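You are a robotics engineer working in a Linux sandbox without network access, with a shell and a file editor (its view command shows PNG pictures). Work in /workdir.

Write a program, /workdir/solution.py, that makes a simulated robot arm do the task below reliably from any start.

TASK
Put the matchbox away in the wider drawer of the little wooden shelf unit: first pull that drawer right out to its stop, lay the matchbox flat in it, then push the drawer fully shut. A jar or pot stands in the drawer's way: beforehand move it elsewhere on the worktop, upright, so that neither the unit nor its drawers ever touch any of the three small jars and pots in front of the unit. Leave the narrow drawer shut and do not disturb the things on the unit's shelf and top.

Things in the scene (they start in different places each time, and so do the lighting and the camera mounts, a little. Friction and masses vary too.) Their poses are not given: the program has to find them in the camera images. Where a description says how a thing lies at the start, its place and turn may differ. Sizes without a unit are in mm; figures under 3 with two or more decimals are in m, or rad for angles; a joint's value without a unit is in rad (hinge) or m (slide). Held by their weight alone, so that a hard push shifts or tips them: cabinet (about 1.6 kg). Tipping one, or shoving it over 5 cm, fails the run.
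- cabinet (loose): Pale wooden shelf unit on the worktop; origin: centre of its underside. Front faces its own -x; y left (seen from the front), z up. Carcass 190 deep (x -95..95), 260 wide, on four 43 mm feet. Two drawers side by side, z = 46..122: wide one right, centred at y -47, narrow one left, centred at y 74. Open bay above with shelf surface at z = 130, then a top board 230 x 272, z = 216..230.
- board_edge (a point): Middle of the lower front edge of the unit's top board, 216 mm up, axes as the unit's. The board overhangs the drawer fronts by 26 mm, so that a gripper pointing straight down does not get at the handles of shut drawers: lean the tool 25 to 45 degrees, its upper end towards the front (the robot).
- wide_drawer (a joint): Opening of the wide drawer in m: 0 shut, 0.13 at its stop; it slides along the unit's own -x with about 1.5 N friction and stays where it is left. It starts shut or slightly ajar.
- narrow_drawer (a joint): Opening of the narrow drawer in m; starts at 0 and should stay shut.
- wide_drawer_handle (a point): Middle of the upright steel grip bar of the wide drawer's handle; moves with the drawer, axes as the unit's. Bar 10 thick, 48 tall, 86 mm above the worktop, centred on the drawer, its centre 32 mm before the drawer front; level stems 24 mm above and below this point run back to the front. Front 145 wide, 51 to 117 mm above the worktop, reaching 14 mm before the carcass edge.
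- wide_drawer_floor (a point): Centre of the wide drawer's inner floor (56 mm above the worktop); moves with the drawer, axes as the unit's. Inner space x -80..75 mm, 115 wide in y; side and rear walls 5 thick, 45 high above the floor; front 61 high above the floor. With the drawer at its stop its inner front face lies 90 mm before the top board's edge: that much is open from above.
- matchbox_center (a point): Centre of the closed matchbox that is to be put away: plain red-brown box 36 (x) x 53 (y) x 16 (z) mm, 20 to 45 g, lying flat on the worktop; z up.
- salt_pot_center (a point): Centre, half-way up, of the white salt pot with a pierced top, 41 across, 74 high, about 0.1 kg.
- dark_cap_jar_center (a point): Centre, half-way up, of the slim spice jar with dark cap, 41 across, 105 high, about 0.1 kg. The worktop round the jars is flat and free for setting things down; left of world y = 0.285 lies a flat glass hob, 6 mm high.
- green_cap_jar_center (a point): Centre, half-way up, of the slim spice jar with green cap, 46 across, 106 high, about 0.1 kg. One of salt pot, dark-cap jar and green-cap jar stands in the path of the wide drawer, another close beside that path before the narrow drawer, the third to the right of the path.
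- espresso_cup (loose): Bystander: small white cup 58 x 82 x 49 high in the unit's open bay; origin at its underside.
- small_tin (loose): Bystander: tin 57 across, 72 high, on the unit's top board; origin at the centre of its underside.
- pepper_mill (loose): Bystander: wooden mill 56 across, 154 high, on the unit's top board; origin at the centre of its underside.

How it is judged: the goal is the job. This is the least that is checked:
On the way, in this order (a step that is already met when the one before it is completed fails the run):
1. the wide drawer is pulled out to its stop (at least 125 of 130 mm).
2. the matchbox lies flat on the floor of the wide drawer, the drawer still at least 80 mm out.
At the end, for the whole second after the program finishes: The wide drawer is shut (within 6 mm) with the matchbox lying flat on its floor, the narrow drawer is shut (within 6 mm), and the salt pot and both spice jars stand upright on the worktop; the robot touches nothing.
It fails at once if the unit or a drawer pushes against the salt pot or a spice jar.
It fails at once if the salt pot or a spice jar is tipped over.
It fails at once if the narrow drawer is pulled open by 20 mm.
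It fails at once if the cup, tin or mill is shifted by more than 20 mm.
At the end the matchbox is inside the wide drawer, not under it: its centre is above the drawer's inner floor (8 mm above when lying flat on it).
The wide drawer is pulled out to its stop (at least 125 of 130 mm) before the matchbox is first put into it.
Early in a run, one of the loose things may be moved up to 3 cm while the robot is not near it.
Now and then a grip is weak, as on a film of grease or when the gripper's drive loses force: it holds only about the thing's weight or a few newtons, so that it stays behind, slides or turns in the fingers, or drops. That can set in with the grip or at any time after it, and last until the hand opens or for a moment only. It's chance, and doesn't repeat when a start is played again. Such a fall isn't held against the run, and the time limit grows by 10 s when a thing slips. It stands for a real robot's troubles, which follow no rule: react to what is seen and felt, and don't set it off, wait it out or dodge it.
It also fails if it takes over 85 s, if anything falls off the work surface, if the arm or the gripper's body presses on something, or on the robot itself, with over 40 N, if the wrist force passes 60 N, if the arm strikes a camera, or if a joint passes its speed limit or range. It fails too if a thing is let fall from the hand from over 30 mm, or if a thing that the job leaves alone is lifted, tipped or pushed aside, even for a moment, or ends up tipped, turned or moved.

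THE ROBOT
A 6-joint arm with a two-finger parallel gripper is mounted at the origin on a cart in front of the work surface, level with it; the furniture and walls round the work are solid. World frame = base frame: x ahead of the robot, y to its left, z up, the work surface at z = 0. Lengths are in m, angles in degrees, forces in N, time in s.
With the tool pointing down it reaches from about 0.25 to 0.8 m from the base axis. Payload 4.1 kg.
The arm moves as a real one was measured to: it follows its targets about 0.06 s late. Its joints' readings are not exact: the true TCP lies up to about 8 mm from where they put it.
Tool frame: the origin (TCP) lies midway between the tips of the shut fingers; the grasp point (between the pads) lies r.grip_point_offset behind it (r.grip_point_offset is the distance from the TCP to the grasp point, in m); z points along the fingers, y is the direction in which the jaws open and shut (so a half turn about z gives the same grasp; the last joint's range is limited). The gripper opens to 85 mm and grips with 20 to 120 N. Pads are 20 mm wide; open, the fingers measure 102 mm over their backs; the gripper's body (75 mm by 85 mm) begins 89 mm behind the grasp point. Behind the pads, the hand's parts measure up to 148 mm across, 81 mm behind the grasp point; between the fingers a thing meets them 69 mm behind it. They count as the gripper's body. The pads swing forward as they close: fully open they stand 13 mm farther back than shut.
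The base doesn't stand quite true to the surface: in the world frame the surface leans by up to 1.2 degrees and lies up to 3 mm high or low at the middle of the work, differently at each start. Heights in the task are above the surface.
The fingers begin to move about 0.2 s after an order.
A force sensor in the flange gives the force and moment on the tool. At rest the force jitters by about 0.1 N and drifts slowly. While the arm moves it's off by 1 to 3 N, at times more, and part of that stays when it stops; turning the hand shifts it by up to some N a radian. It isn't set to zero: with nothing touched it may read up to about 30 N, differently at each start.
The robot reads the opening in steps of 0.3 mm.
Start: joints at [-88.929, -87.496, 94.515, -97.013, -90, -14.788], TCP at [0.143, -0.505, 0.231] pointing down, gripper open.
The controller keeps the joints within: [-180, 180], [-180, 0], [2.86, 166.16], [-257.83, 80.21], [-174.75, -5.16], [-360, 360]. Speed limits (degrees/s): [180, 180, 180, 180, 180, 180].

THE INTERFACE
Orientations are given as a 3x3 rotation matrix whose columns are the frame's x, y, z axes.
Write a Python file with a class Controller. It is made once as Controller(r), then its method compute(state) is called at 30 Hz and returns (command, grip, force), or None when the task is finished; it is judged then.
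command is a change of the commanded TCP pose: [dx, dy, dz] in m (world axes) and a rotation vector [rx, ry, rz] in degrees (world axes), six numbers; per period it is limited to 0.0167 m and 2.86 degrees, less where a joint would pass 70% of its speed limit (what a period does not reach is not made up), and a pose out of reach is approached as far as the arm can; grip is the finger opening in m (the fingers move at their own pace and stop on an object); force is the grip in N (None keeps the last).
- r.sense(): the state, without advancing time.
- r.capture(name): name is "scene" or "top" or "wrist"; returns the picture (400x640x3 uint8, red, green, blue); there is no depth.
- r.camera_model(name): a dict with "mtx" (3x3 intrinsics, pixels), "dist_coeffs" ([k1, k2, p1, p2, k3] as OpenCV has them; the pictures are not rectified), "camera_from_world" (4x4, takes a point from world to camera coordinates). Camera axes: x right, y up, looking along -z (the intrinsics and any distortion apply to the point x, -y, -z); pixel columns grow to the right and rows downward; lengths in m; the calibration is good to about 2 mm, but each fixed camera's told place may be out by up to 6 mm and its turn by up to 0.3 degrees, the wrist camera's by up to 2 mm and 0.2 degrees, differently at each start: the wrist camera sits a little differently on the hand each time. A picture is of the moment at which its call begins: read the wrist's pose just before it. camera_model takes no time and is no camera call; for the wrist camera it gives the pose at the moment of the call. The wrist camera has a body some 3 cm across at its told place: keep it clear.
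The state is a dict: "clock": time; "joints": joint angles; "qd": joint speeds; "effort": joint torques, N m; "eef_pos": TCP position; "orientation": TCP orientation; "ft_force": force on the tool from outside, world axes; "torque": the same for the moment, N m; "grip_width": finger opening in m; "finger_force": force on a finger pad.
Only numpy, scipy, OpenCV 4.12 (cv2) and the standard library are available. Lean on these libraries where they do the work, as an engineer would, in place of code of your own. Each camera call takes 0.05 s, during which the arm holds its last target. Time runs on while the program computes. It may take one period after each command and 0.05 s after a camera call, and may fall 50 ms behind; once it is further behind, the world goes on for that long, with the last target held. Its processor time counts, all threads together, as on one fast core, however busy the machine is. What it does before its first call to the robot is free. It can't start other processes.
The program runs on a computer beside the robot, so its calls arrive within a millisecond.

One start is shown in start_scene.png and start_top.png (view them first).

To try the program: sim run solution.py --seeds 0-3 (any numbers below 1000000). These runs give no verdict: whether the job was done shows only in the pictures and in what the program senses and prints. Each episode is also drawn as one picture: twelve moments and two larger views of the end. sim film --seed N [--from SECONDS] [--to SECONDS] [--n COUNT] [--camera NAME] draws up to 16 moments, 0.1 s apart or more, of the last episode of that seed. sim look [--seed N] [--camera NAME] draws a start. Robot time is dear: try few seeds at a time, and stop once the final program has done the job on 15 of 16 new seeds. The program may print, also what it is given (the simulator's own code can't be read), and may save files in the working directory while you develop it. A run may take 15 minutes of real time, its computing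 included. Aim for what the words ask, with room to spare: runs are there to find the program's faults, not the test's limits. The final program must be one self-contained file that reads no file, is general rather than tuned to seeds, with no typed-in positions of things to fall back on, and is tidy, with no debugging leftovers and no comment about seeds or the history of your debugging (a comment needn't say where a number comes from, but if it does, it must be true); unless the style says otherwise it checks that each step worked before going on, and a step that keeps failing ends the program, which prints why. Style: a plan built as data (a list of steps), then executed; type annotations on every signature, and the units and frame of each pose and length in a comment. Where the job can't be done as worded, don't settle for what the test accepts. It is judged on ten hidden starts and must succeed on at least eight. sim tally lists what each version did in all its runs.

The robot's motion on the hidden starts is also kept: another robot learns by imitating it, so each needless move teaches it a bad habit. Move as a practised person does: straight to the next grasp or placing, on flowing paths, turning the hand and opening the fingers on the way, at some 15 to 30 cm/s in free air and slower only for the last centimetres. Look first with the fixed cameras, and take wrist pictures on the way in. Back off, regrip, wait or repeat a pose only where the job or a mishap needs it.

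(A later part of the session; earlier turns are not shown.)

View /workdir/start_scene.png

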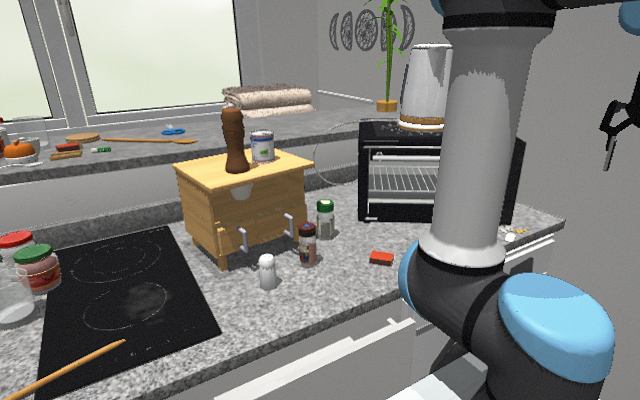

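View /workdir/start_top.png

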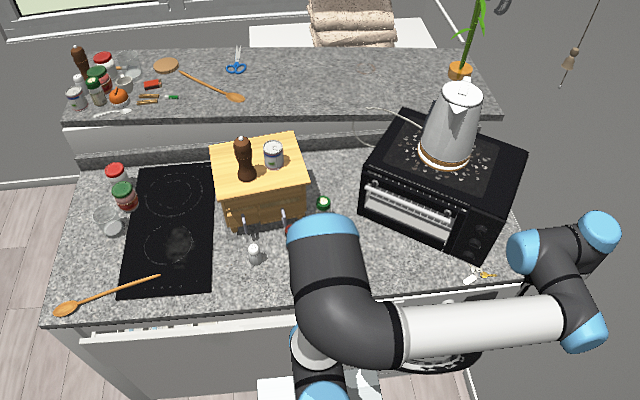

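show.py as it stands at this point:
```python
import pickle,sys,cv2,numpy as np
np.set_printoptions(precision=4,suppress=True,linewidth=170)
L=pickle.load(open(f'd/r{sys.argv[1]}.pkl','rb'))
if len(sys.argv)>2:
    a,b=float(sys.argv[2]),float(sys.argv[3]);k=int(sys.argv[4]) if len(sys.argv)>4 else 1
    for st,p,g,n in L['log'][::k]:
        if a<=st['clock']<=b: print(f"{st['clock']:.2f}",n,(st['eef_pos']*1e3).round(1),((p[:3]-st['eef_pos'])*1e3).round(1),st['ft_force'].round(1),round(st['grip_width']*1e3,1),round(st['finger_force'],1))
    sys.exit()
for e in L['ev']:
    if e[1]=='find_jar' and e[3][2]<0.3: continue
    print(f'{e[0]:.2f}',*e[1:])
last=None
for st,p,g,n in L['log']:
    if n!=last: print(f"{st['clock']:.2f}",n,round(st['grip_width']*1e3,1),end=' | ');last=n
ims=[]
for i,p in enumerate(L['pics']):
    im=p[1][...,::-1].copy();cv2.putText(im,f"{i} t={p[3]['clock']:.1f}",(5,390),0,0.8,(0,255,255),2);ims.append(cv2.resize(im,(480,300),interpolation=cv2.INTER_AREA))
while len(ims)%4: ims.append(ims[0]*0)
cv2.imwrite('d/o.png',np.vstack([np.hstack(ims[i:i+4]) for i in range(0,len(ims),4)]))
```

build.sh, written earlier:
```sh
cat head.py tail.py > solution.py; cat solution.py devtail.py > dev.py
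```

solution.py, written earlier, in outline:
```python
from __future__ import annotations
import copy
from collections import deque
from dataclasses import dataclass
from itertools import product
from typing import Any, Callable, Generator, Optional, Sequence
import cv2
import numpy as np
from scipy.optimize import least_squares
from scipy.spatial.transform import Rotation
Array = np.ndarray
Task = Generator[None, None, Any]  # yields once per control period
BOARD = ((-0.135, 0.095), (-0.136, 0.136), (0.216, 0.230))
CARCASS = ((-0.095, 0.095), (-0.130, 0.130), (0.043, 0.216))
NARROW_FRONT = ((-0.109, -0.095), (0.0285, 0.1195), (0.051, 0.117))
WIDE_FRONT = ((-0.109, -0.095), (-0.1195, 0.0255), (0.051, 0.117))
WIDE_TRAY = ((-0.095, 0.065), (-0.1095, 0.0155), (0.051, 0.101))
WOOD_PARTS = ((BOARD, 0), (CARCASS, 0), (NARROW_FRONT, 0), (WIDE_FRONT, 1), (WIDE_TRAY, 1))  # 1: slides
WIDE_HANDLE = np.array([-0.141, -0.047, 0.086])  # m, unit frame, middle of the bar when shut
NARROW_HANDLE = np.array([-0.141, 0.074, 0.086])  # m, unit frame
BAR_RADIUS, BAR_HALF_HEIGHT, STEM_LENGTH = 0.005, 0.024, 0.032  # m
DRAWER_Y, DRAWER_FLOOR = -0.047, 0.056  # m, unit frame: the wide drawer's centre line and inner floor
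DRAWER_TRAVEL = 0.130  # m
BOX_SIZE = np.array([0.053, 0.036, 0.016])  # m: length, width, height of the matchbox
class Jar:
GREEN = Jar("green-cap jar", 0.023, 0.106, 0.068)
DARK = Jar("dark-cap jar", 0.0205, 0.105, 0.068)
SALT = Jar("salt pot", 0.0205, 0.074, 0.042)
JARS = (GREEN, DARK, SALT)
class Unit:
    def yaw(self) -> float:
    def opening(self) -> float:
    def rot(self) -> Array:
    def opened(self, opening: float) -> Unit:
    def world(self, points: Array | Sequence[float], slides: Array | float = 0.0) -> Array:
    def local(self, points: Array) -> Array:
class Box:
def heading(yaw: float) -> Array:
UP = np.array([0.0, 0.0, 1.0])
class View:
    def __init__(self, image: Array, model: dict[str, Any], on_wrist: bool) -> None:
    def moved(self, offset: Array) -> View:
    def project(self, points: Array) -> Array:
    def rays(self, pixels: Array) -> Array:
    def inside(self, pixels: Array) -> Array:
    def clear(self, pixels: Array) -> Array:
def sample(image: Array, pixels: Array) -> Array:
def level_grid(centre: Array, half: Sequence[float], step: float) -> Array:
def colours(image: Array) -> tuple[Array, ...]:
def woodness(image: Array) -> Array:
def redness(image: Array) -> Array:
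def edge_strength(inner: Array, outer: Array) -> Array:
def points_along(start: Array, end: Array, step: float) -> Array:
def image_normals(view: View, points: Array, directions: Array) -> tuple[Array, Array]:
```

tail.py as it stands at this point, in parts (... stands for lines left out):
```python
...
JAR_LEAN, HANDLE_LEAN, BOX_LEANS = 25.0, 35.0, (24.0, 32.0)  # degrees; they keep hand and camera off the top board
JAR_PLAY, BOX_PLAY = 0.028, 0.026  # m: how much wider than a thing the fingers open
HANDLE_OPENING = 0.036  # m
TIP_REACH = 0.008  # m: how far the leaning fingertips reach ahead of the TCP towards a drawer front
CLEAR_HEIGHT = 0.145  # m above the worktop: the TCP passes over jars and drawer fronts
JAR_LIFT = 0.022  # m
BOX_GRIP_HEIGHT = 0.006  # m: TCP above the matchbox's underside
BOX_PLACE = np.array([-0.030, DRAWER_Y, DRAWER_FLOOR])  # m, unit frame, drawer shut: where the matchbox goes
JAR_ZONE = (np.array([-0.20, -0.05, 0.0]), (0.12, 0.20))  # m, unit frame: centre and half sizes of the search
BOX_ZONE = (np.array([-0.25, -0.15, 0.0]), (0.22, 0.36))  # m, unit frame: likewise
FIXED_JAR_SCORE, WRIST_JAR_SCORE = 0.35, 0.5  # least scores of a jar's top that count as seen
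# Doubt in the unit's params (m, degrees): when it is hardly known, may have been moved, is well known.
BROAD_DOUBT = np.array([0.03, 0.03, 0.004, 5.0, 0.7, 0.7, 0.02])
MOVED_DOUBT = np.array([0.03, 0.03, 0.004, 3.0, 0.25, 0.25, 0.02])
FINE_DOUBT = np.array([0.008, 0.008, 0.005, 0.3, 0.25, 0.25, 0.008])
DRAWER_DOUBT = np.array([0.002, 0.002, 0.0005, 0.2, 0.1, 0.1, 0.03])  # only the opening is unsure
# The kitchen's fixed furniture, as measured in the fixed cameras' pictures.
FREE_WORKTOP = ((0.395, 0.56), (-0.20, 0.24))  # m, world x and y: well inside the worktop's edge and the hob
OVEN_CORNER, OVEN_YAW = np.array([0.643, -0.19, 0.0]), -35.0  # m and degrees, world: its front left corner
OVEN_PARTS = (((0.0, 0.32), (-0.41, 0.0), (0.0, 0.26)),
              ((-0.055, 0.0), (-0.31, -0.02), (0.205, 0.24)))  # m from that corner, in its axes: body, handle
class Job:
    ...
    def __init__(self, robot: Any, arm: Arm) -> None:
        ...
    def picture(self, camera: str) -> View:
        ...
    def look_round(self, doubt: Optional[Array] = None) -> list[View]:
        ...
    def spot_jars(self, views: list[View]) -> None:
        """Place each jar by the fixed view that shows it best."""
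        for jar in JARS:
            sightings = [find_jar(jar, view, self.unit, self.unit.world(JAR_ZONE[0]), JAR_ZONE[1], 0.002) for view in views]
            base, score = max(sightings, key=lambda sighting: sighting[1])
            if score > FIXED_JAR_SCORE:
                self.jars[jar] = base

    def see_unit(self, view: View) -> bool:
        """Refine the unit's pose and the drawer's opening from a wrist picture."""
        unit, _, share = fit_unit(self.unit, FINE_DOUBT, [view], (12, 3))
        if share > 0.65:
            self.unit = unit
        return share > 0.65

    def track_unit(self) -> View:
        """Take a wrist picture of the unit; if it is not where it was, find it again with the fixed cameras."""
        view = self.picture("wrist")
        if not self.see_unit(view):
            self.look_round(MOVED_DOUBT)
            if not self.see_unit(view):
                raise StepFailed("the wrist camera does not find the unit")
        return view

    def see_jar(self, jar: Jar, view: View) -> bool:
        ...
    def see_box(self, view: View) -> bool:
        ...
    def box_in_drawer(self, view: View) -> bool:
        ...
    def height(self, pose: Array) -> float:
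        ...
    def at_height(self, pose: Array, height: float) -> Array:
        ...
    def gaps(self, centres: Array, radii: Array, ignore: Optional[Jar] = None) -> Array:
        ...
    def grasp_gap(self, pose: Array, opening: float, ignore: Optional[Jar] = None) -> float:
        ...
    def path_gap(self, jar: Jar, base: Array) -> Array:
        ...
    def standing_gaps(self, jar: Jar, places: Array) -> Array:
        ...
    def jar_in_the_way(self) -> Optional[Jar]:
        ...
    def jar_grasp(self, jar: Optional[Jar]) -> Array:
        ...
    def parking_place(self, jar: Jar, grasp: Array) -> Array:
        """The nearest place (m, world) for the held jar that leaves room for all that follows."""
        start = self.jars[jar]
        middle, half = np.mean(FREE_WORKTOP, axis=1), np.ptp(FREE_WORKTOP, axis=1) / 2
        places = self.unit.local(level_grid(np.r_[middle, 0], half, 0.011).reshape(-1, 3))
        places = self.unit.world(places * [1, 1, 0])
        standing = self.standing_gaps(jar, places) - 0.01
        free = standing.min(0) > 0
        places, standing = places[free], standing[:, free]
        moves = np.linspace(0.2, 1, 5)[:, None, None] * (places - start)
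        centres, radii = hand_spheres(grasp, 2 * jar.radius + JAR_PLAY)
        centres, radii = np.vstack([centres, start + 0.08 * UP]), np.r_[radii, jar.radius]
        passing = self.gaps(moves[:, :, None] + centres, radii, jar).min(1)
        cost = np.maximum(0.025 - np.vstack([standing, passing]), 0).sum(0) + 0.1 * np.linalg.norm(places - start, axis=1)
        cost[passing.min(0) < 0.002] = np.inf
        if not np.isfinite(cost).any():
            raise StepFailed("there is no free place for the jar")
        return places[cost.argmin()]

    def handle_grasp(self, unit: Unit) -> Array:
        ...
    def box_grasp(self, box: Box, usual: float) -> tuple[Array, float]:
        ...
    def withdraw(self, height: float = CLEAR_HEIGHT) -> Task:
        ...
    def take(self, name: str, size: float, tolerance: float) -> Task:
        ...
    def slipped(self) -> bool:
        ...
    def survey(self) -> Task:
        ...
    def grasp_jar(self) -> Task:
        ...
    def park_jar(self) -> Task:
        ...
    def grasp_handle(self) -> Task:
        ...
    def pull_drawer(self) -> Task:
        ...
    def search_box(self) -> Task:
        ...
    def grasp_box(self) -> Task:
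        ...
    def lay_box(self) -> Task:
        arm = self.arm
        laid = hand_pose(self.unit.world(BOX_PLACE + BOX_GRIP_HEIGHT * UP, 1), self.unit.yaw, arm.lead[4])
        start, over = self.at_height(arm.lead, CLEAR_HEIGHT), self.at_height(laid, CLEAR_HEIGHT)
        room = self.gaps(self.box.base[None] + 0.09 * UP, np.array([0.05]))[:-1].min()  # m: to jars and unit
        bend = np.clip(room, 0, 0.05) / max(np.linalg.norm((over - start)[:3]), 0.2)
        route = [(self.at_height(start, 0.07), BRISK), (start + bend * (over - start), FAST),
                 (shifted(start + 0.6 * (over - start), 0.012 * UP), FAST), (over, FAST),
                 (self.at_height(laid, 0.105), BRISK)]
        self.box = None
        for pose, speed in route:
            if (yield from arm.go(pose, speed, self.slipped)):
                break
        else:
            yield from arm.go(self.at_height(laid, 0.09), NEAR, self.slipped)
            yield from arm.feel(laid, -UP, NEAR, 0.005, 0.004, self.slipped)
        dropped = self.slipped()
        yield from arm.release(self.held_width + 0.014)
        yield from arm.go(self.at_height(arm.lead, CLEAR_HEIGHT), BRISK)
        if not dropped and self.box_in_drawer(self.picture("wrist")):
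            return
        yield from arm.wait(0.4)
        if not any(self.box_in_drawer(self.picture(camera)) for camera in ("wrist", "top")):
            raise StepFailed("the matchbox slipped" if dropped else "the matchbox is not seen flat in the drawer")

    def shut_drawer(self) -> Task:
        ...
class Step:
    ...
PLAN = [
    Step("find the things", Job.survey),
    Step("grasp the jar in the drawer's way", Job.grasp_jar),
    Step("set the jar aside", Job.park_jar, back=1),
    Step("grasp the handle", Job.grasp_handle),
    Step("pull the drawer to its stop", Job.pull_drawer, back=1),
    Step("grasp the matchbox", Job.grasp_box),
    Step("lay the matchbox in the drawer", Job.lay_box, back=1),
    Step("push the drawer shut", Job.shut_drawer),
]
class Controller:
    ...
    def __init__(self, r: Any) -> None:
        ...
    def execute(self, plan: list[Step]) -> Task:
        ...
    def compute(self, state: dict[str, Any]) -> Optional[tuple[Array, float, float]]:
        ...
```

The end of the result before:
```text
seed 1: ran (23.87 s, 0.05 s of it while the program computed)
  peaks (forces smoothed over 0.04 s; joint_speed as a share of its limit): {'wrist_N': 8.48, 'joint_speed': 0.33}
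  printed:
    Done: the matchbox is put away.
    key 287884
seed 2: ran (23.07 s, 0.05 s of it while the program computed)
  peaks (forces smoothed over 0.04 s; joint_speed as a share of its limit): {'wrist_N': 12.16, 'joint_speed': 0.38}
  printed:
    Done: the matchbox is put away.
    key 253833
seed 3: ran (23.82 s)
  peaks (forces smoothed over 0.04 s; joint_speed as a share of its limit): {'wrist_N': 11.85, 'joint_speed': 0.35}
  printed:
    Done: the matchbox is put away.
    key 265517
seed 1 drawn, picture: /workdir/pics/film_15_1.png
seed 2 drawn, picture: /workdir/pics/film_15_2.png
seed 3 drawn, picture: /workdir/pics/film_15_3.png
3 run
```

```bash
cd /workdir; for k in 287884 253833 265517; do python3 show.py $k | grep -v -e grasp_gap -e "^0.1"; echo; done
cat > plot.py <<'E'
import pickle,sys,cv2,numpy as np
rows=[]
for k in sys.argv[1:]:
    L=pickle.load(open(f'd/r{k}.pkl','rb'));S=[l[0] for l in L['log']]
    t=np.array([s['clock'] for s in S]);P=np.array([s['eef_pos'] for s in S]);F=np.array([s['ft_force'] for s in S]);F-=np.median(F,0)
    v=np.linalg.norm(np.gradient(P,t,axis=0),axis=1);sc=1300/max(t[-1],25)
    im=np.full((400,1900,3),255,np.uint8)
    def pl(x,y,c): cv2.polylines(im,[np.int32(np.c_[x,y])],False,c,1,cv2.LINE_AA)
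    for s in range(int(t[-1])+1): cv2.line(im,(int(s*sc),0),(int(s*sc),400),(230,230,230));cv2.putText(im,str(s),(int(s*sc),398),0,.35,(0,0,0))
    for y in (30,80,130,180,240,290,340): cv2.line(im,(0,y),(1300,y),(220,220,220))
    pl(t*sc,180-v*500,(0,0,0));pl(t*sc,180-np.array([s['grip_width'] for s in S])*1500,(200,0,200));pl(t*sc,180-np.array([s['finger_force'] for s in S])*3,(0,160,255))
    for i,c in enumerate([(0,0,255),(0,160,0),(255,0,0)]): pl(t*sc,290-F[:,i]*10,c)
    pl(1450-P[:,1]*600,380-(P[:,0]-.3)*900,(0,0,0));pl(1700-P[:,1]*600,380-P[:,2]*900,(255,0,0))
    cv2.putText(im,k,(5,15),0,.5,(0,0,0));rows.append(im)
cv2.imwrite('d/o2.png',np.vstack(rows))
E
python3 plot.py 287884 253833 265517
```

View /workdir/d/o2.png

View /workdir/d/o.png

```text
2.10 find_box 2 (array([ 0.4769, -0.2736,  0.0002]), np.float64(169.3)) 0.02
2.82 fit_unit 3 (array([ 0.7876,  0.1217,  0.0025, 19.1695,  0.7902,  0.2195,  0.0054]), 0.95) 0.036
2.82 find_jar 3 ('green-cap jar', array([0.5534, 0.1228, 0.0058]), 0.85) 0.005
2.82 find_jar 3 ('salt pot', array([0.5995, 0.0151, 0.0053]), 1.09) 0.006
3.03 fit_unit 4 (array([ 0.7877,  0.122 ,  0.0028, 19.3591,  0.803 ,  0.1974,  0.0058]), 0.96) 0.021
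3.03 find_jar 4 ('green-cap jar', array([0.5537, 0.1227, 0.0062]), 0.84) 0.004
3.03 find_jar 4 ('salt pot', array([0.5993, 0.0152, 0.0057]), 1.08) 0.005
4.65 parking_place 5 (array([ 0.5601, -0.112 ,  0.0064]), array([-0.2924, -0.1453, -0.    ])) 0.023
5.10 slide_in_hand 6 0.0 0.01
5.48 slide_in_hand 7 0.0 0.007
5.87 slide_in_hand 8 0.0 0.01
6.63 halt 8 [ 0.5675 -0.1093  0.0314 19.3591 25.    ] 0.001
6.63 halt 8 [ 0.5675 -0.1093  0.0314 19.3591 25.    ] 0.0
7.68 find_jar 9 ('salt pot', array([ 0.5597, -0.1098,  0.0064]), 1.17) 0.006
8.57 fit_unit 10 (array([ 0.788 ,  0.122 ,  0.0022, 19.5482,  0.8381,  0.1298,  0.0066]), 0.97) 0.026
8.85 fit_unit 11 (array([ 0.7881,  0.1221,  0.0023, 19.5103,  0.8249,  0.155 ,  0.0064]), 0.95) 0.024
8.85 find_jar 11 ('dark-cap jar', array([ 0.7305, -0.0894,  0.0036]), 0.43) 0.004
8.85 find_jar 11 ('dark-cap jar', array([ 0.7305, -0.0892,  0.0036]), 0.35) 0.007
11.52 halt 11 [ 0.5585 -0.0084  0.0758 19.5103 35.    ] 0.001
11.52 halt 11 [ 0.5585 -0.0084  0.0758 19.5103 35.    ] 0.0
12.33 fit_unit 12 (array([ 0.7865,  0.123 ,  0.0017, 19.233 ,  0.755 ,  0.0876,  0.1298]), 0.81) 0.025
12.33 box_grasp 12 (array([  0.4769,  -0.2736,   0.0062, -10.7287,  24.    ]), 0.036) 0.003
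13.65 find_box 13 (array([ 0.5002, -0.2828, -0.0001]), np.float64(169.0)) 0.003
13.65 fit_box 13 (array([ 0.4989, -0.2822,  0.006 ]), 169.8) 0.014
13.65 box_grasp 13 (array([  0.4989,  -0.2822,   0.012 , -10.152 ,  32.    ]), 0.036) 0.004
13.97 find_box 14 (array([ 0.4988, -0.282 ,  0.006 ]), np.float64(169.5)) 0.004
13.97 fit_box 14 (array([ 0.4986, -0.2821,  0.0073]), 169.9) 0.014
13.97 box_grasp 14 (array([  0.4986,  -0.2821,   0.0133, -10.0967,  32.    ]), 0.036) 0.004
18.10 halt 14 [ 0.6521  0.0262  0.0676 19.233  32.    ] 0.0
18.10 halt 14 [ 0.6521  0.0262  0.0676 19.233  32.    ] 0.0
18.88 find_box 15 (array([0.6518, 0.0282, 0.0597]), np.float64(195.4)) 0.003
21.68 halt 15 [ 0.6936  0.0404  0.0832 19.233  35.    ] 0.001
21.68 halt 15 [ 0.6936  0.0404  0.0832 19.233  35.    ] 0.0
22.57 fit_unit 16 (array([ 0.7882,  0.1227,  0.0027, 19.247 ,  0.7451,  0.0793,  0.0002]), 0.98) 0.021
0.00 survey 85.5 | 0.18 grasp_jar 85.5 | 4.60 park_jar 34.2 | 7.63 grasp_handle 68.9 | 9.88 pull_drawer 7.8 | 12.28 grasp_box 36.0 | 15.23 lay_box 35.2 | 18.83 shut_drawer 49.2 | 22.52 None 36.0 | 

1.97 find_box 2 (array([ 0.4797, -0.1636, -0.0032]), np.float64(0.7)) 0.029
2.68 fit_unit 3 (array([ 0.705 ,  0.093 ,  0.0056,  0.8373, -0.0672,  0.6807,  0.0115]), 0.93) 0.033
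2.68 find_jar 3 ('green-cap jar', array([ 0.576 , -0.0873,  0.0033]), 0.81) 0.005
2.68 find_jar 3 ('dark-cap jar', array([0.5011, 0.0192, 0.0045]), 0.79) 0.005
2.68 find_jar 3 ('salt pot', array([0.5009, 0.1629, 0.0062]), 1.21) 0.007
2.90 fit_unit 4 (array([ 0.7051,  0.0924,  0.0058,  0.941 , -0.0716,  0.6906,  0.0118]), 0.95) 0.021
2.90 find_jar 4 ('green-cap jar', array([ 0.5757, -0.0878,  0.0035]), 0.82) 0.004
2.90 find_jar 4 ('dark-cap jar', array([0.5012, 0.0187, 0.0047]), 0.81) 0.004
2.90 find_jar 4 ('salt pot', array([0.5013, 0.1624, 0.0064]), 1.19) 0.005
4.48 parking_place 5 (array([ 0.395 , -0.068 ,  0.0035]), array([-0.3127, -0.1553,  0.    ])) 0.013
4.93 slide_in_hand 6 0.0 0.01
5.32 slide_in_hand 7 0.0 0.01
5.70 slide_in_hand 8 0.0 0.01
6.53 halt 8 [ 0.4031 -0.0679  0.0535  0.941  25.    ] 0.0
6.53 halt 8 [ 0.4031 -0.0679  0.0535  0.941  25.    ] 0.0
7.45 find_jar 9 ('dark-cap jar', array([ 0.3946, -0.0665,  0.0036]), 0.8) 0.008
8.37 fit_unit 10 (array([ 0.7058,  0.0926,  0.0064,  0.9973, -0.0739,  0.7021,  0.012 ]), 0.94) 0.019
8.65 fit_unit 11 (array([ 0.7054,  0.0925,  0.006 ,  0.9242, -0.2174,  0.805 ,  0.0118]), 0.97) 0.022
8.65 find_jar 11 ('green-cap jar', array([ 0.5764, -0.0875,  0.003 ]), 0.81) 0.004
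11.28 halt 11 [ 0.4453  0.0399  0.0742  0.9242 35.    ] 0.001
11.28 halt 11 [ 0.4453  0.0399  0.0742  0.9242 35.    ] 0.0
12.10 fit_unit 12 (array([ 0.7038,  0.0922,  0.0073,  0.8153, -0.2514,  0.8023,  0.1297]), 0.78) 0.03
12.10 box_grasp 12 (array([ 0.4797, -0.1636,  0.0028,  0.6558, 24.    ]), 0.036) 0.005
13.25 find_box 13 (array([ 0.4792, -0.1654, -0.0032]), np.float64(177.4)) 0.004
13.25 fit_box 13 (array([ 0.4785, -0.1652,  0.0007]), 179.0) 0.011
13.25 box_grasp 13 (array([ 0.4785, -0.1652,  0.0067, -0.9662, 24.    ]), 0.036) 0.004
13.50 find_box 14 (array([ 0.4786, -0.165 ,  0.0007]), np.float64(178.1)) 0.003
13.50 fit_box 14 (array([ 0.4785, -0.1651,  0.0012]), 179.1) 0.015
13.50 box_grasp 14 (array([ 0.4785, -0.1651,  0.0072, -0.9267, 24.    ]), 0.036) 0.004
17.30 halt 14 [ 0.5445  0.0421  0.0676  0.8153 24.    ] 0.001
17.30 halt 14 [ 0.5445  0.0421  0.0676  0.8153 24.    ] 0.0
18.08 find_box 15 (array([0.5445, 0.0422, 0.0619]), np.float64(0.8)) 0.002
20.88 halt 15 [ 0.5883  0.0424  0.0862  0.8153 35.    ] 0.001
20.88 halt 15 [ 0.5883  0.0424  0.0862  0.8153 35.    ] 0.0
21.77 fit_unit 16 (array([ 0.7053,  0.0925,  0.0071,  0.9003, -0.3652,  0.8166, -0.0001]), 0.97) 0.021
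0.00 survey 85.5 | 0.18 grasp_jar 85.5 | 4.43 park_jar 39.1 | 7.40 grasp_handle 68.9 | 9.72 pull_drawer 8.0 | 12.05 grasp_box 36.0 | 14.80 lay_box 35.2 | 18.03 shut_drawer 49.2 | 21.72 None 36.0 | 

1.85 find_box 2 (array([ 0.5044, -0.2403, -0.004 ]), np.float64(37.8)) 0.032
2.53 fit_unit 3 (array([ 0.7444,  0.0611,  0.0059, 11.3114, -0.7822, -0.0717,  0.0014]), 0.95) 0.039
2.53 find_jar 3 ('green-cap jar', array([ 0.5465, -0.0359,  0.0031]), 0.93) 0.005
2.53 find_jar 3 ('dark-cap jar', array([ 0.6445, -0.1348,  0.0043]), 0.76) 0.005
2.53 find_jar 3 ('salt pot', array([0.5162, 0.0846, 0.0028]), 1.0) 0.007
2.75 fit_unit 4 (array([ 0.7447,  0.0613,  0.0064, 11.4528, -0.7825, -0.0528,  0.0018]), 0.91) 0.035
2.75 find_jar 4 ('green-cap jar', array([ 0.5467, -0.0356,  0.0036]), 0.94) 0.005
2.75 find_jar 4 ('dark-cap jar', array([ 0.6445, -0.1346,  0.0047]), 0.75) 0.004
2.75 find_jar 4 ('salt pot', array([0.5163, 0.0842, 0.0034]), 1.02) 0.006
4.33 parking_place 5 (array([0.395 , 0.053 , 0.0017]), array([-0.3444,  0.0613,  0.    ])) 0.017
4.82 slide_in_hand 6 0.0 0.011
5.30 slide_in_hand 7 0.0 0.011
5.78 slide_in_hand 8 0.0 0.013
6.62 halt 8 [ 0.4029  0.0546  0.0516 11.4528 25.    ] 0.001
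6.62 halt 8 [ 0.4029  0.0546  0.0516 11.4528 25.    ] 0.0
7.57 find_jar 9 ('green-cap jar', array([0.3953, 0.0541, 0.0017]), 0.97) 0.006
8.62 fit_unit 10 (array([ 0.7451,  0.0616,  0.0065, 11.5514, -0.9351,  0.0089,  0.0019]), 0.94) 0.032
8.90 fit_unit 11 (array([ 0.7452,  0.0617,  0.0064, 11.5253, -1.0337,  0.0899,  0.0019]), 0.98) 0.026
8.90 find_jar 11 ('dark-cap jar', array([ 0.6457, -0.1351,  0.0036]), 0.79) 0.004
11.60 halt 11 [ 0.4971 -0.0367  0.0706 11.5253 35.    ] 0.001
11.60 halt 11 [ 0.4971 -0.0367  0.0706 11.5253 35.    ] 0.0
12.42 fit_unit 12 (array([ 0.7441,  0.0619,  0.0056, 11.4272, -1.0622,  0.062 ,  0.1301]), 0.79) 0.036
12.42 box_grasp 12 (array([  0.5044,  -0.2403,   0.002 , -52.2223,  24.    ]), 0.053) 0.004
13.97 find_box 13 (array([ 0.5056, -0.2404, -0.0039]), np.float64(38.0)) 0.004
13.97 fit_box 13 (array([ 0.5051, -0.2397,  0.0005]), 36.9) 0.014
13.97 box_grasp 13 (array([  0.5051,  -0.2397,   0.0065, -53.0597,  24.    ]), 0.053) 0.004
14.22 find_box 14 (array([ 0.5052, -0.2396,  0.0005]), np.float64(35.9)) 0.003
14.22 fit_box 14 (array([ 0.5051, -0.2396,  0.0011]), 37.0) 0.022
14.22 box_grasp 14 (array([  0.5051,  -0.2396,   0.0071, -52.958 ,  24.    ]), 0.053) 0.004
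18.15 halt 14 [ 0.5954 -0.0161  0.0671 11.4272 24.    ] 0.001
18.15 halt 14 [ 0.5954 -0.0161  0.0671 11.4272 24.    ] 0.0
18.90 find_box 15 (array([ 0.5943, -0.0153,  0.0586]), np.float64(101.4)) 0.003
21.63 halt 15 [ 0.6372 -0.0078  0.0835 11.4272 35.    ] 0.0
21.63 halt 15 [ 0.6372 -0.0078  0.0835 11.4272 35.    ] 0.0
22.52 fit_unit 16 (array([ 0.7451,  0.0619,  0.0067, 11.4368, -1.1203,  0.0784,  0.0002]), 0.98) 0.028
0.00 survey 85.5 | 0.13 grasp_jar 85.5 | 4.28 park_jar 43.8 | 7.52 grasp_handle 74.1 | 9.93 pull_drawer 8.0 | 12.37 grasp_box 36.0 | 15.48 lay_box 51.8 | 18.85 shut_drawer 65.8 | 22.47 None 36.0 |
```

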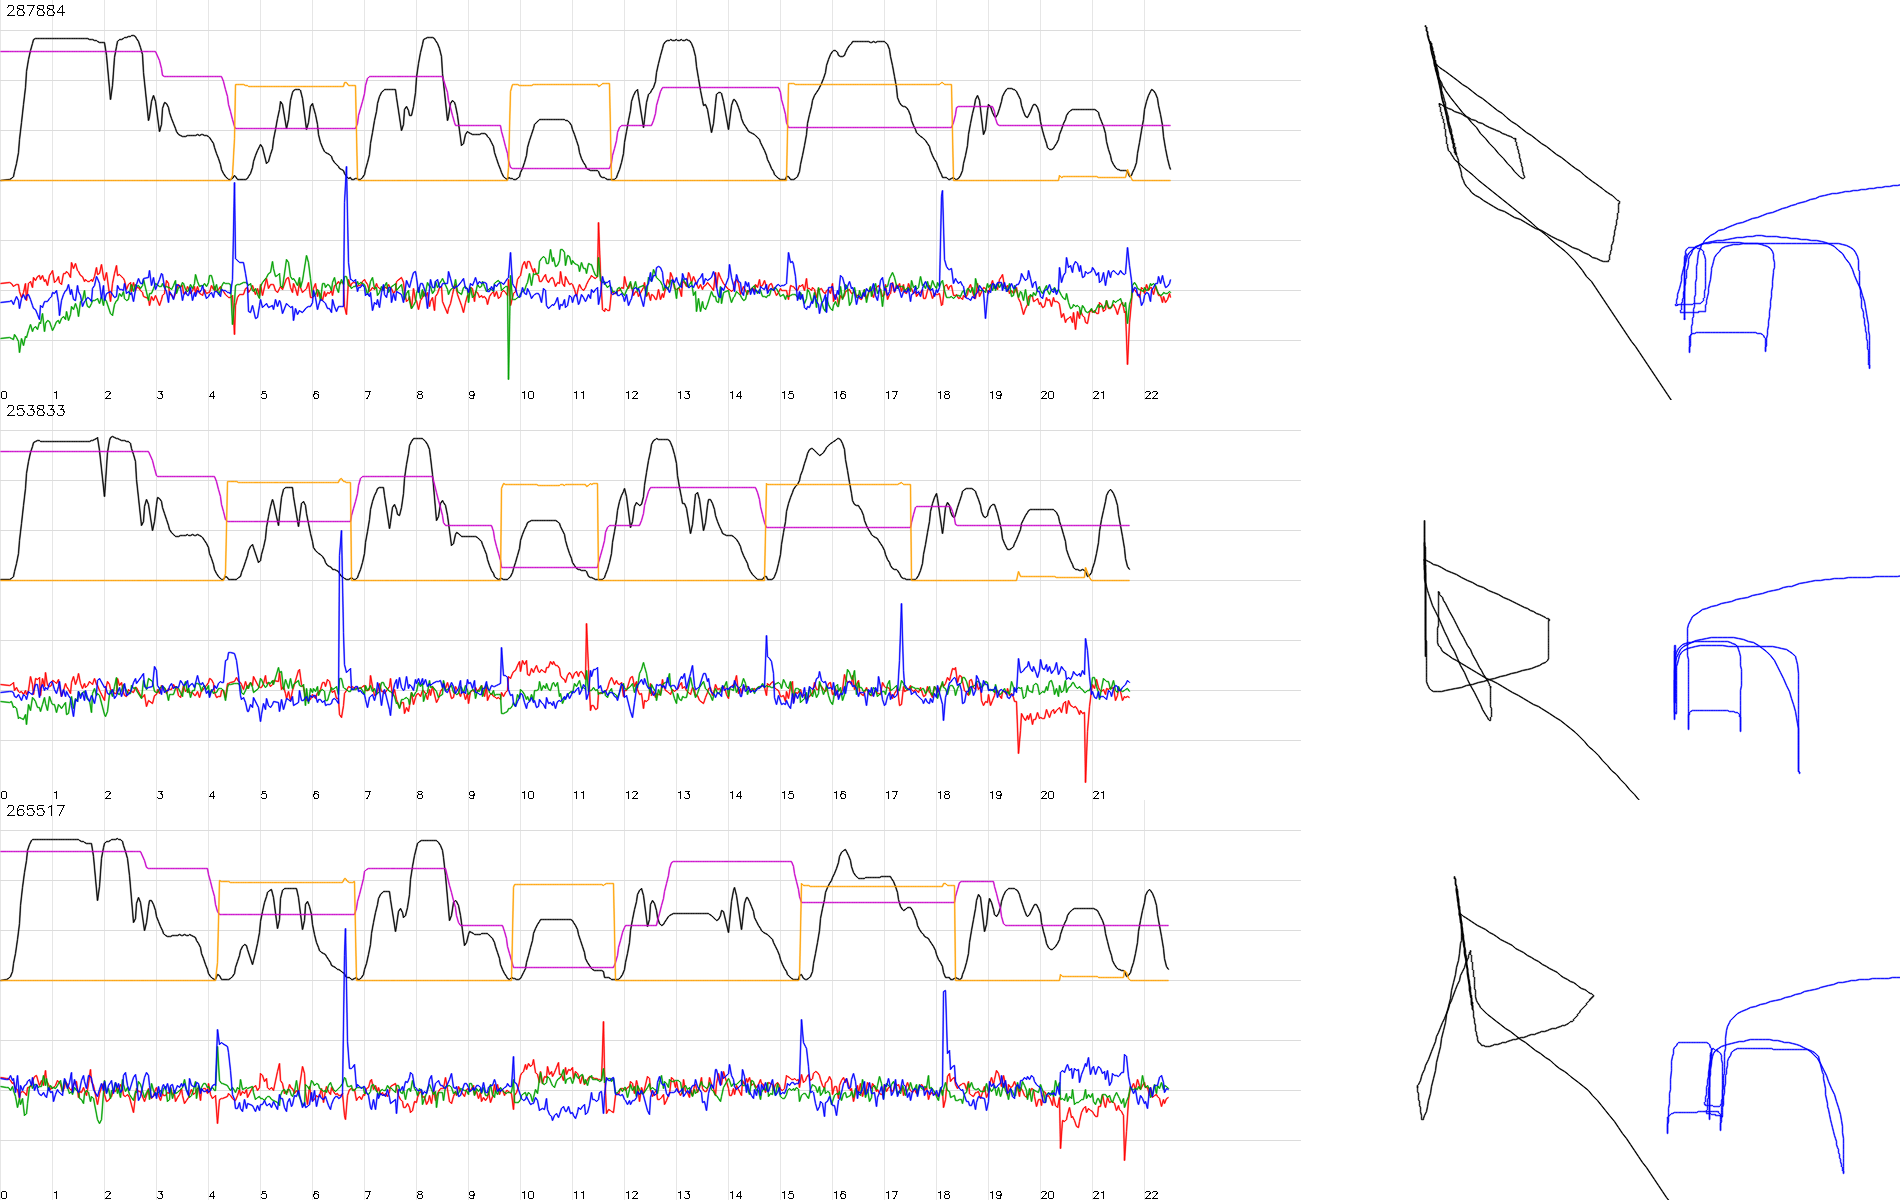

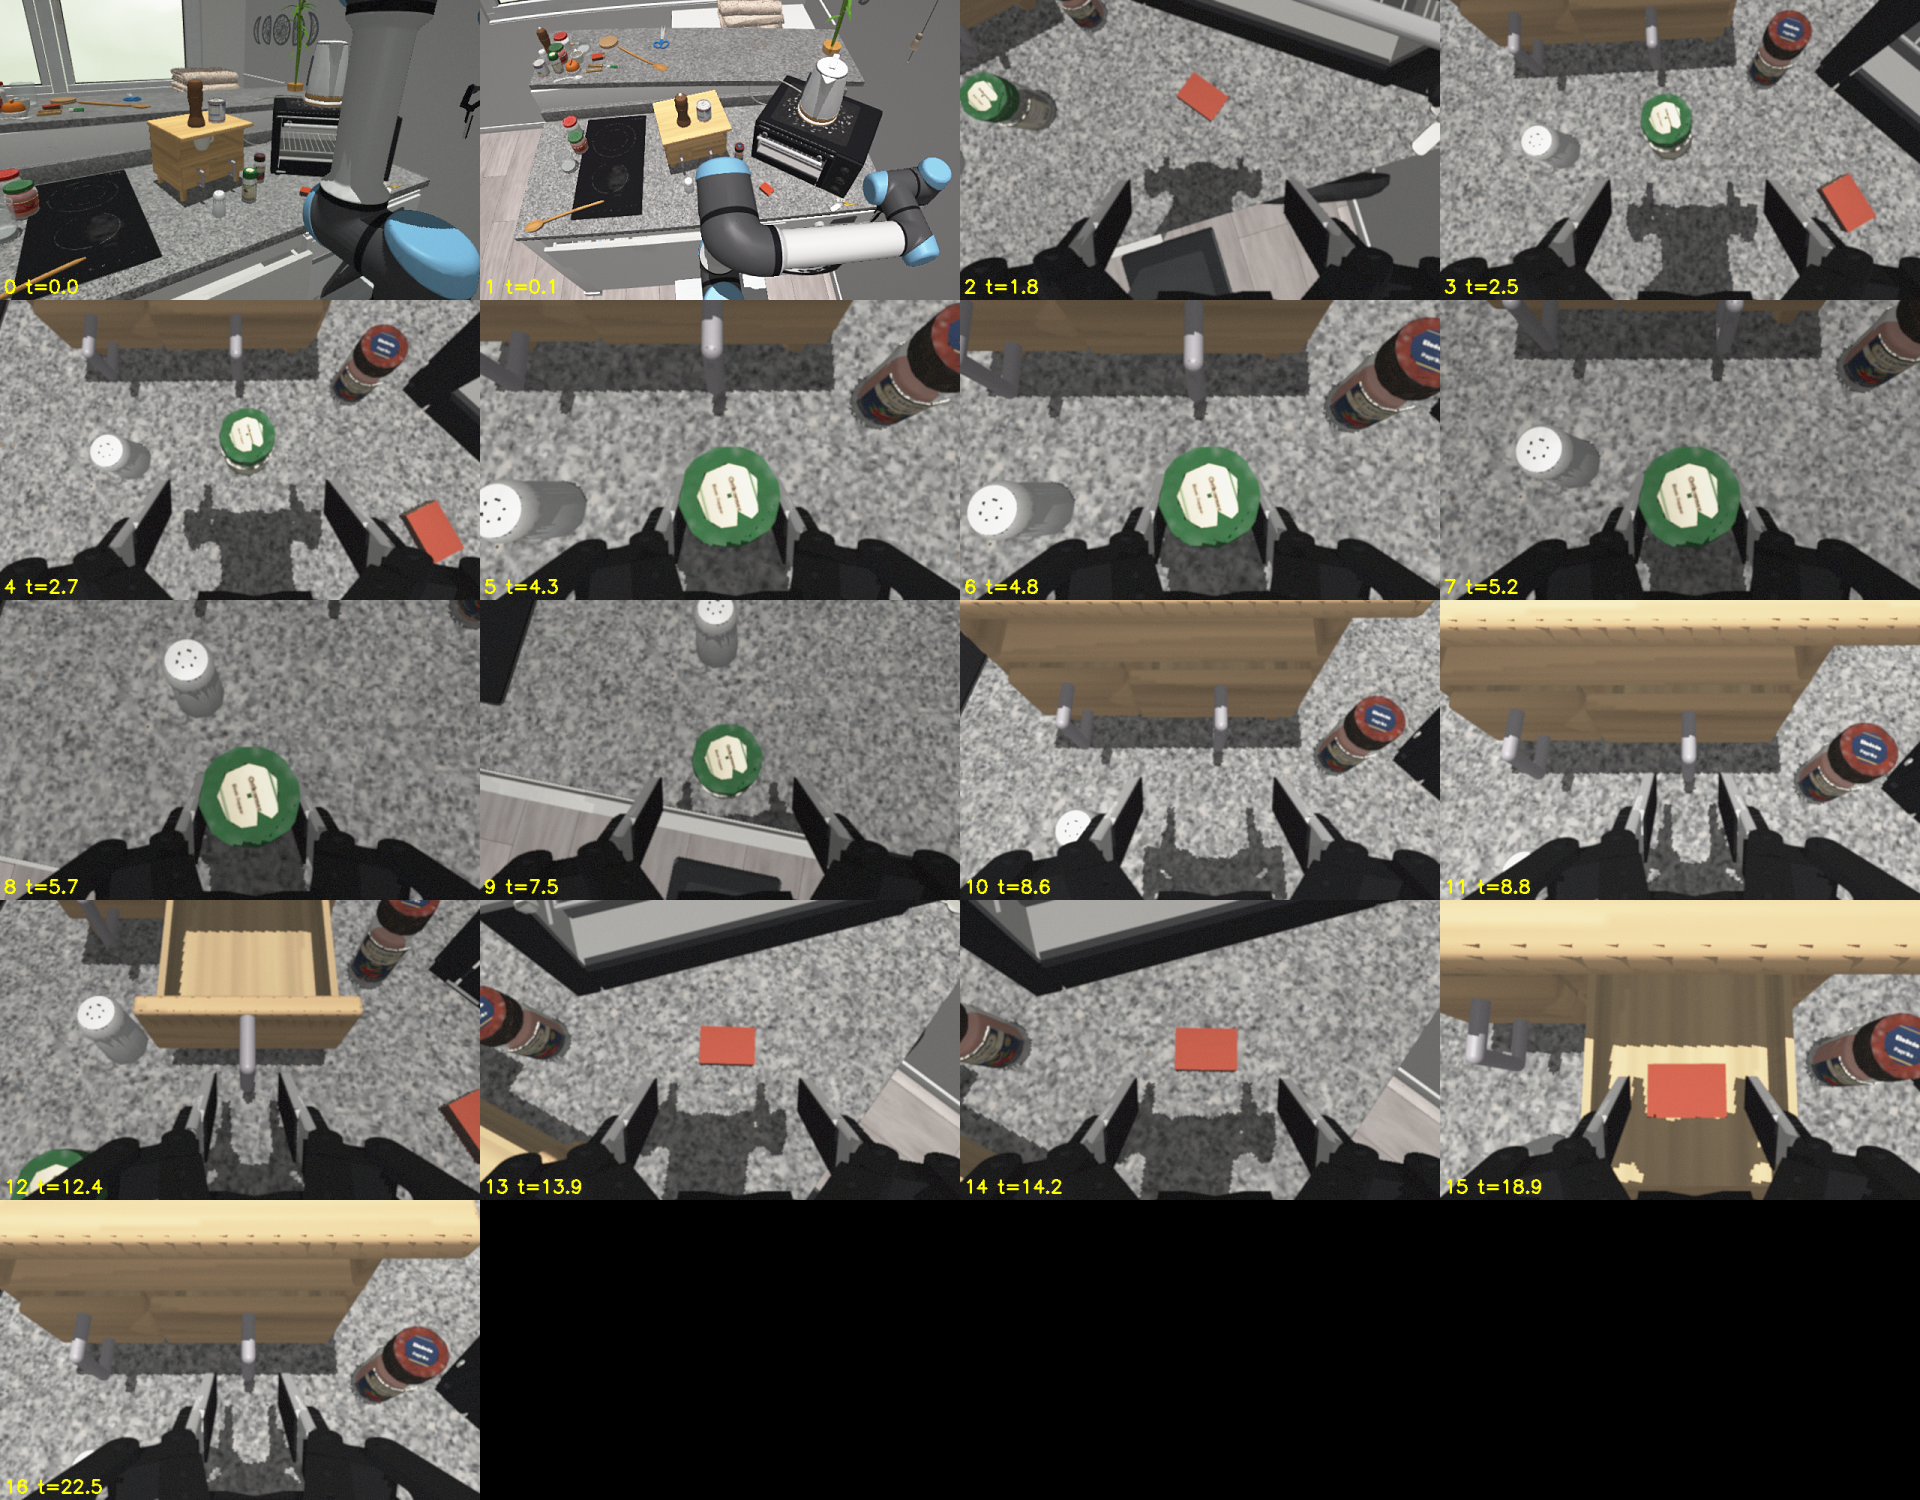

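```bash
cd /workdir; cat > t6.py <<'E'
import pickle,glob,numpy as np
from solution import *
np.set_printoptions(precision=4,suppress=True,linewidth=150)
rng=np.random.default_rng(0)
for f in glob.glob('d/r*.pkl'):
    L=pickle.load(open(f,'rb'));P=L['pics'];V=[View(p[1],p[2],p[0]=='wrist') for p in P]
    fx=fit_unit(guess_unit(V[1]),BROAD_DOUBT,V[:2],(16,6,3))[0]
    for k in (3,10 if len(P)==17 else 8):
        true=fit_unit(Unit(P[k][4]),FINE_DOUBT,[V[k]],(12,3))[0];out=[]
        for i in range(24):
            a=rng.uniform(0,6.28);m=rng.uniform(.008,.032);d=np.r_[m*np.cos(a),m*np.sin(a),0,rng.uniform(-3,3)*(i%2),0,0,0]
            pr=Unit(P[k][4]+d);u,_,s=fit_unit(pr,FINE_DOUBT,[V[k]],(12,3));tag='w'
            if s<=.65:
                u,_,s0=fit_unit(pr,MOVED_DOUBT,V[:2],(16,6,3));u,_,s=fit_unit(u,FINE_DOUBT,[V[k]],(12,3));tag='f'
            e=np.linalg.norm(u.world(WIDE_HANDLE,1)-true.world(WIDE_HANDLE,1))*1e3
            if e>2 or s<=.65 or abs(u.yaw-true.yaw)>.8 or abs(u.opening-true.opening)>.002: out.append(f'{tag} d={d[[0,1,3]]} s={s:.2f} e={e:.1f} dyaw={u.yaw-true.yaw:.1f} dq={(u.opening-true.opening)*1e3:.1f}')
        print(f,k,len(out));[print('    ',o) for o in out]
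    if len(P)==17:
        ev=[e for e in L['ev'] if e[1]=='find_jar' and e[2]==4]
        st=P[5][3];base=min((e[3] for e in ev),key=lambda x:np.linalg.norm(x[1][:2]-st['eef_pos'][:2]));jar=[j for j in JARS if j.name==base[0]][0]
        top=base[1]+jar.height*UP;c=V[5].project(top);dist=np.linalg.norm(top-V[5].eye);r=[]
        for sink,sh in((0,0),(.006,0),(.012,0),(.022,0),(0,15),(0,40)):
            M=cv2.getRotationMatrix2D(tuple(c),0,dist/(dist+sink));M[1,2]+=sh
            v=View(cv2.warpAffine(P[7][1],M,(640,400)),P[7][2],True);r.append(slide_in_hand(V[5],v,top,.6*jar.radius))
        print(jar.name,r)
E
OMP_NUM_THREADS=1 python3 t6.py
```

```text
d/r287884.pkl 3 0
d/r287884.pkl 10 0
salt pot [0.0, 0.006, 0.012, 0.024, 0.0, None]
d/r261824.pkl 3 1
     w d=[ 0.016   0.0063 -0.4214] s=0.66 e=0.4 dyaw=-0.4 dq=6.3
d/r261824.pkl 8 0
d/r265517.pkl 3 2
     w d=[0.0118 0.0018 2.3005] s=0.66 e=1.3 dyaw=2.0 dq=5.0
     w d=[-0.0078 -0.0029  1.278 ] s=0.87 e=1.2 dyaw=0.9 dq=1.5
d/r265517.pkl 10 0
green-cap jar [0.0, 0.006, 0.012, 0.021, 0.0, None]
d/r253833.pkl 3 0
d/r253833.pkl 10 0
dark-cap jar [0.0, 0.006, 0.012, 0.021, 0.0, None]
```

```bash
cd /workdir; python3 - <<'E'
def rep(s,a,b):
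    assert s.count(a)==1,(s.count(a),a); return s.replace(a,b)
t=open('tail.py').read()
t=rep(t,'''    def see_unit(self, view: View) -> bool:
        """Refine the unit's pose and the drawer's opening from a wrist picture."""
        unit, _, share = fit_unit(self.unit, FINE_DOUBT, [view], (12, 3))
        if share > 0.65:
            self.unit = unit
        return share > 0.65
''','''    def see_unit(self, view: View, least: float = 0.55) -> bool:
        """Refine the unit's pose and opening from a wrist picture, if a share `least` of its outline fits."""
        unit, _, share = fit_unit(self.unit, FINE_DOUBT, [view], (12, 3))
        if share > least:
            self.unit = unit
        return share > least
''')
t=rep(t,'''        if not self.see_unit(view):
            self.look_round''','''        if not self.see_unit(view, 0.75):
            self.look_round''')
t=rep(t,"[0.008, 0.008, 0.005, 0.3, 0.25, 0.25, 0.008]","[0.008, 0.008, 0.005, 0.5, 0.2, 0.2, 0.008]")
t=rep(t,'''        cost = np.maximum(0.025 - np.vstack([standing, passing]), 0).sum(0) + 0.1 * np.linalg.norm(places - start, axis=1)
''','''        crowding = np.maximum(0.025 - np.vstack([standing, passing, places[:, 0] - FREE_WORKTOP[0][0]]), 0).sum(0)
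        cost = crowding + 0.1 * np.linalg.norm(places - start, axis=1)
''')
t=rep(t,"self.held_width + 0.014","self.held_width + 0.011")
open('tail.py','w').write(t)
E
sh build.sh; sim run dev.py --seeds 4-11 | grep -v drawn
```

```text
seed 4: ran (23.23 s, 0.05 s of it while the program computed)
  peaks (forces smoothed over 0.04 s; joint_speed as a share of its limit): {'wrist_N': 10.51, 'joint_speed': 0.55}
  printed:
    Done: the matchbox is put away.
    key 276382
seed 5: ran (28.77 s, 0.05 s of it while the program computed)
  peaks (forces smoothed over 0.04 s; joint_speed as a share of its limit): {'wrist_N': 7.56, 'joint_speed': 0.53}
  printed:
    Done: the matchbox is put away.
    key 292650
seed 6: ran (22.75 s)
  peaks (forces smoothed over 0.04 s; joint_speed as a share of its limit): {'wrist_N': 9.71, 'joint_speed': 0.3}
  printed:
    Done: the matchbox is put away.
    key 296111
seed 7: ran (23.07 s, 0.06 s of it while the program computed)
  peaks (forces smoothed over 0.04 s; joint_speed as a share of its limit): {'wrist_N': 6.59, 'joint_speed': 0.28}
  printed:
    Done: the matchbox is put away.
    key 262602
seed 8: ran (23.32 s, 0.1 s of it while the program computed)
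  peaks (forces smoothed over 0.04 s; joint_speed as a share of its limit): {'wrist_N': 7.17, 'joint_speed': 0.27}
  printed:
    Done: the matchbox is put away.
    key 265592
seed 9: ran (23.1 s, 0.05 s of it while the program computed)
  peaks (forces smoothed over 0.04 s; joint_speed as a share of its limit): {'wrist_N': 8.28, 'joint_speed': 0.34}
  printed:
    Done: the matchbox is put away.
    key 270126
seed 10: ran (22.9 s, 0.05 s of it while the program computed)
  peaks (forces smoothed over 0.04 s; joint_speed as a share of its limit): {'wrist_N': 9.55, 'joint_speed': 0.52}
  printed:
    Done: the matchbox is put away.
    key 262163
seed 11: ran (5.83 s, 0.05 s of it while the program computed)
  peaks (forces smoothed over 0.04 s; joint_speed as a share of its limit): {'wrist_N': 3.27, 'joint_speed': 0.23}
  printed:
    Trying again to grasp the jar in the drawer's way: the wrist camera does not find the jar in the drawer's way.
    Trying again to grasp the jar in the drawer's way: the wrist camera does not find the jar in the drawer's way.
    Stopped: could not grasp the jar in the drawer's way: the wrist camera does not find the jar in the drawer's way.
    key 267637
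8 run
```

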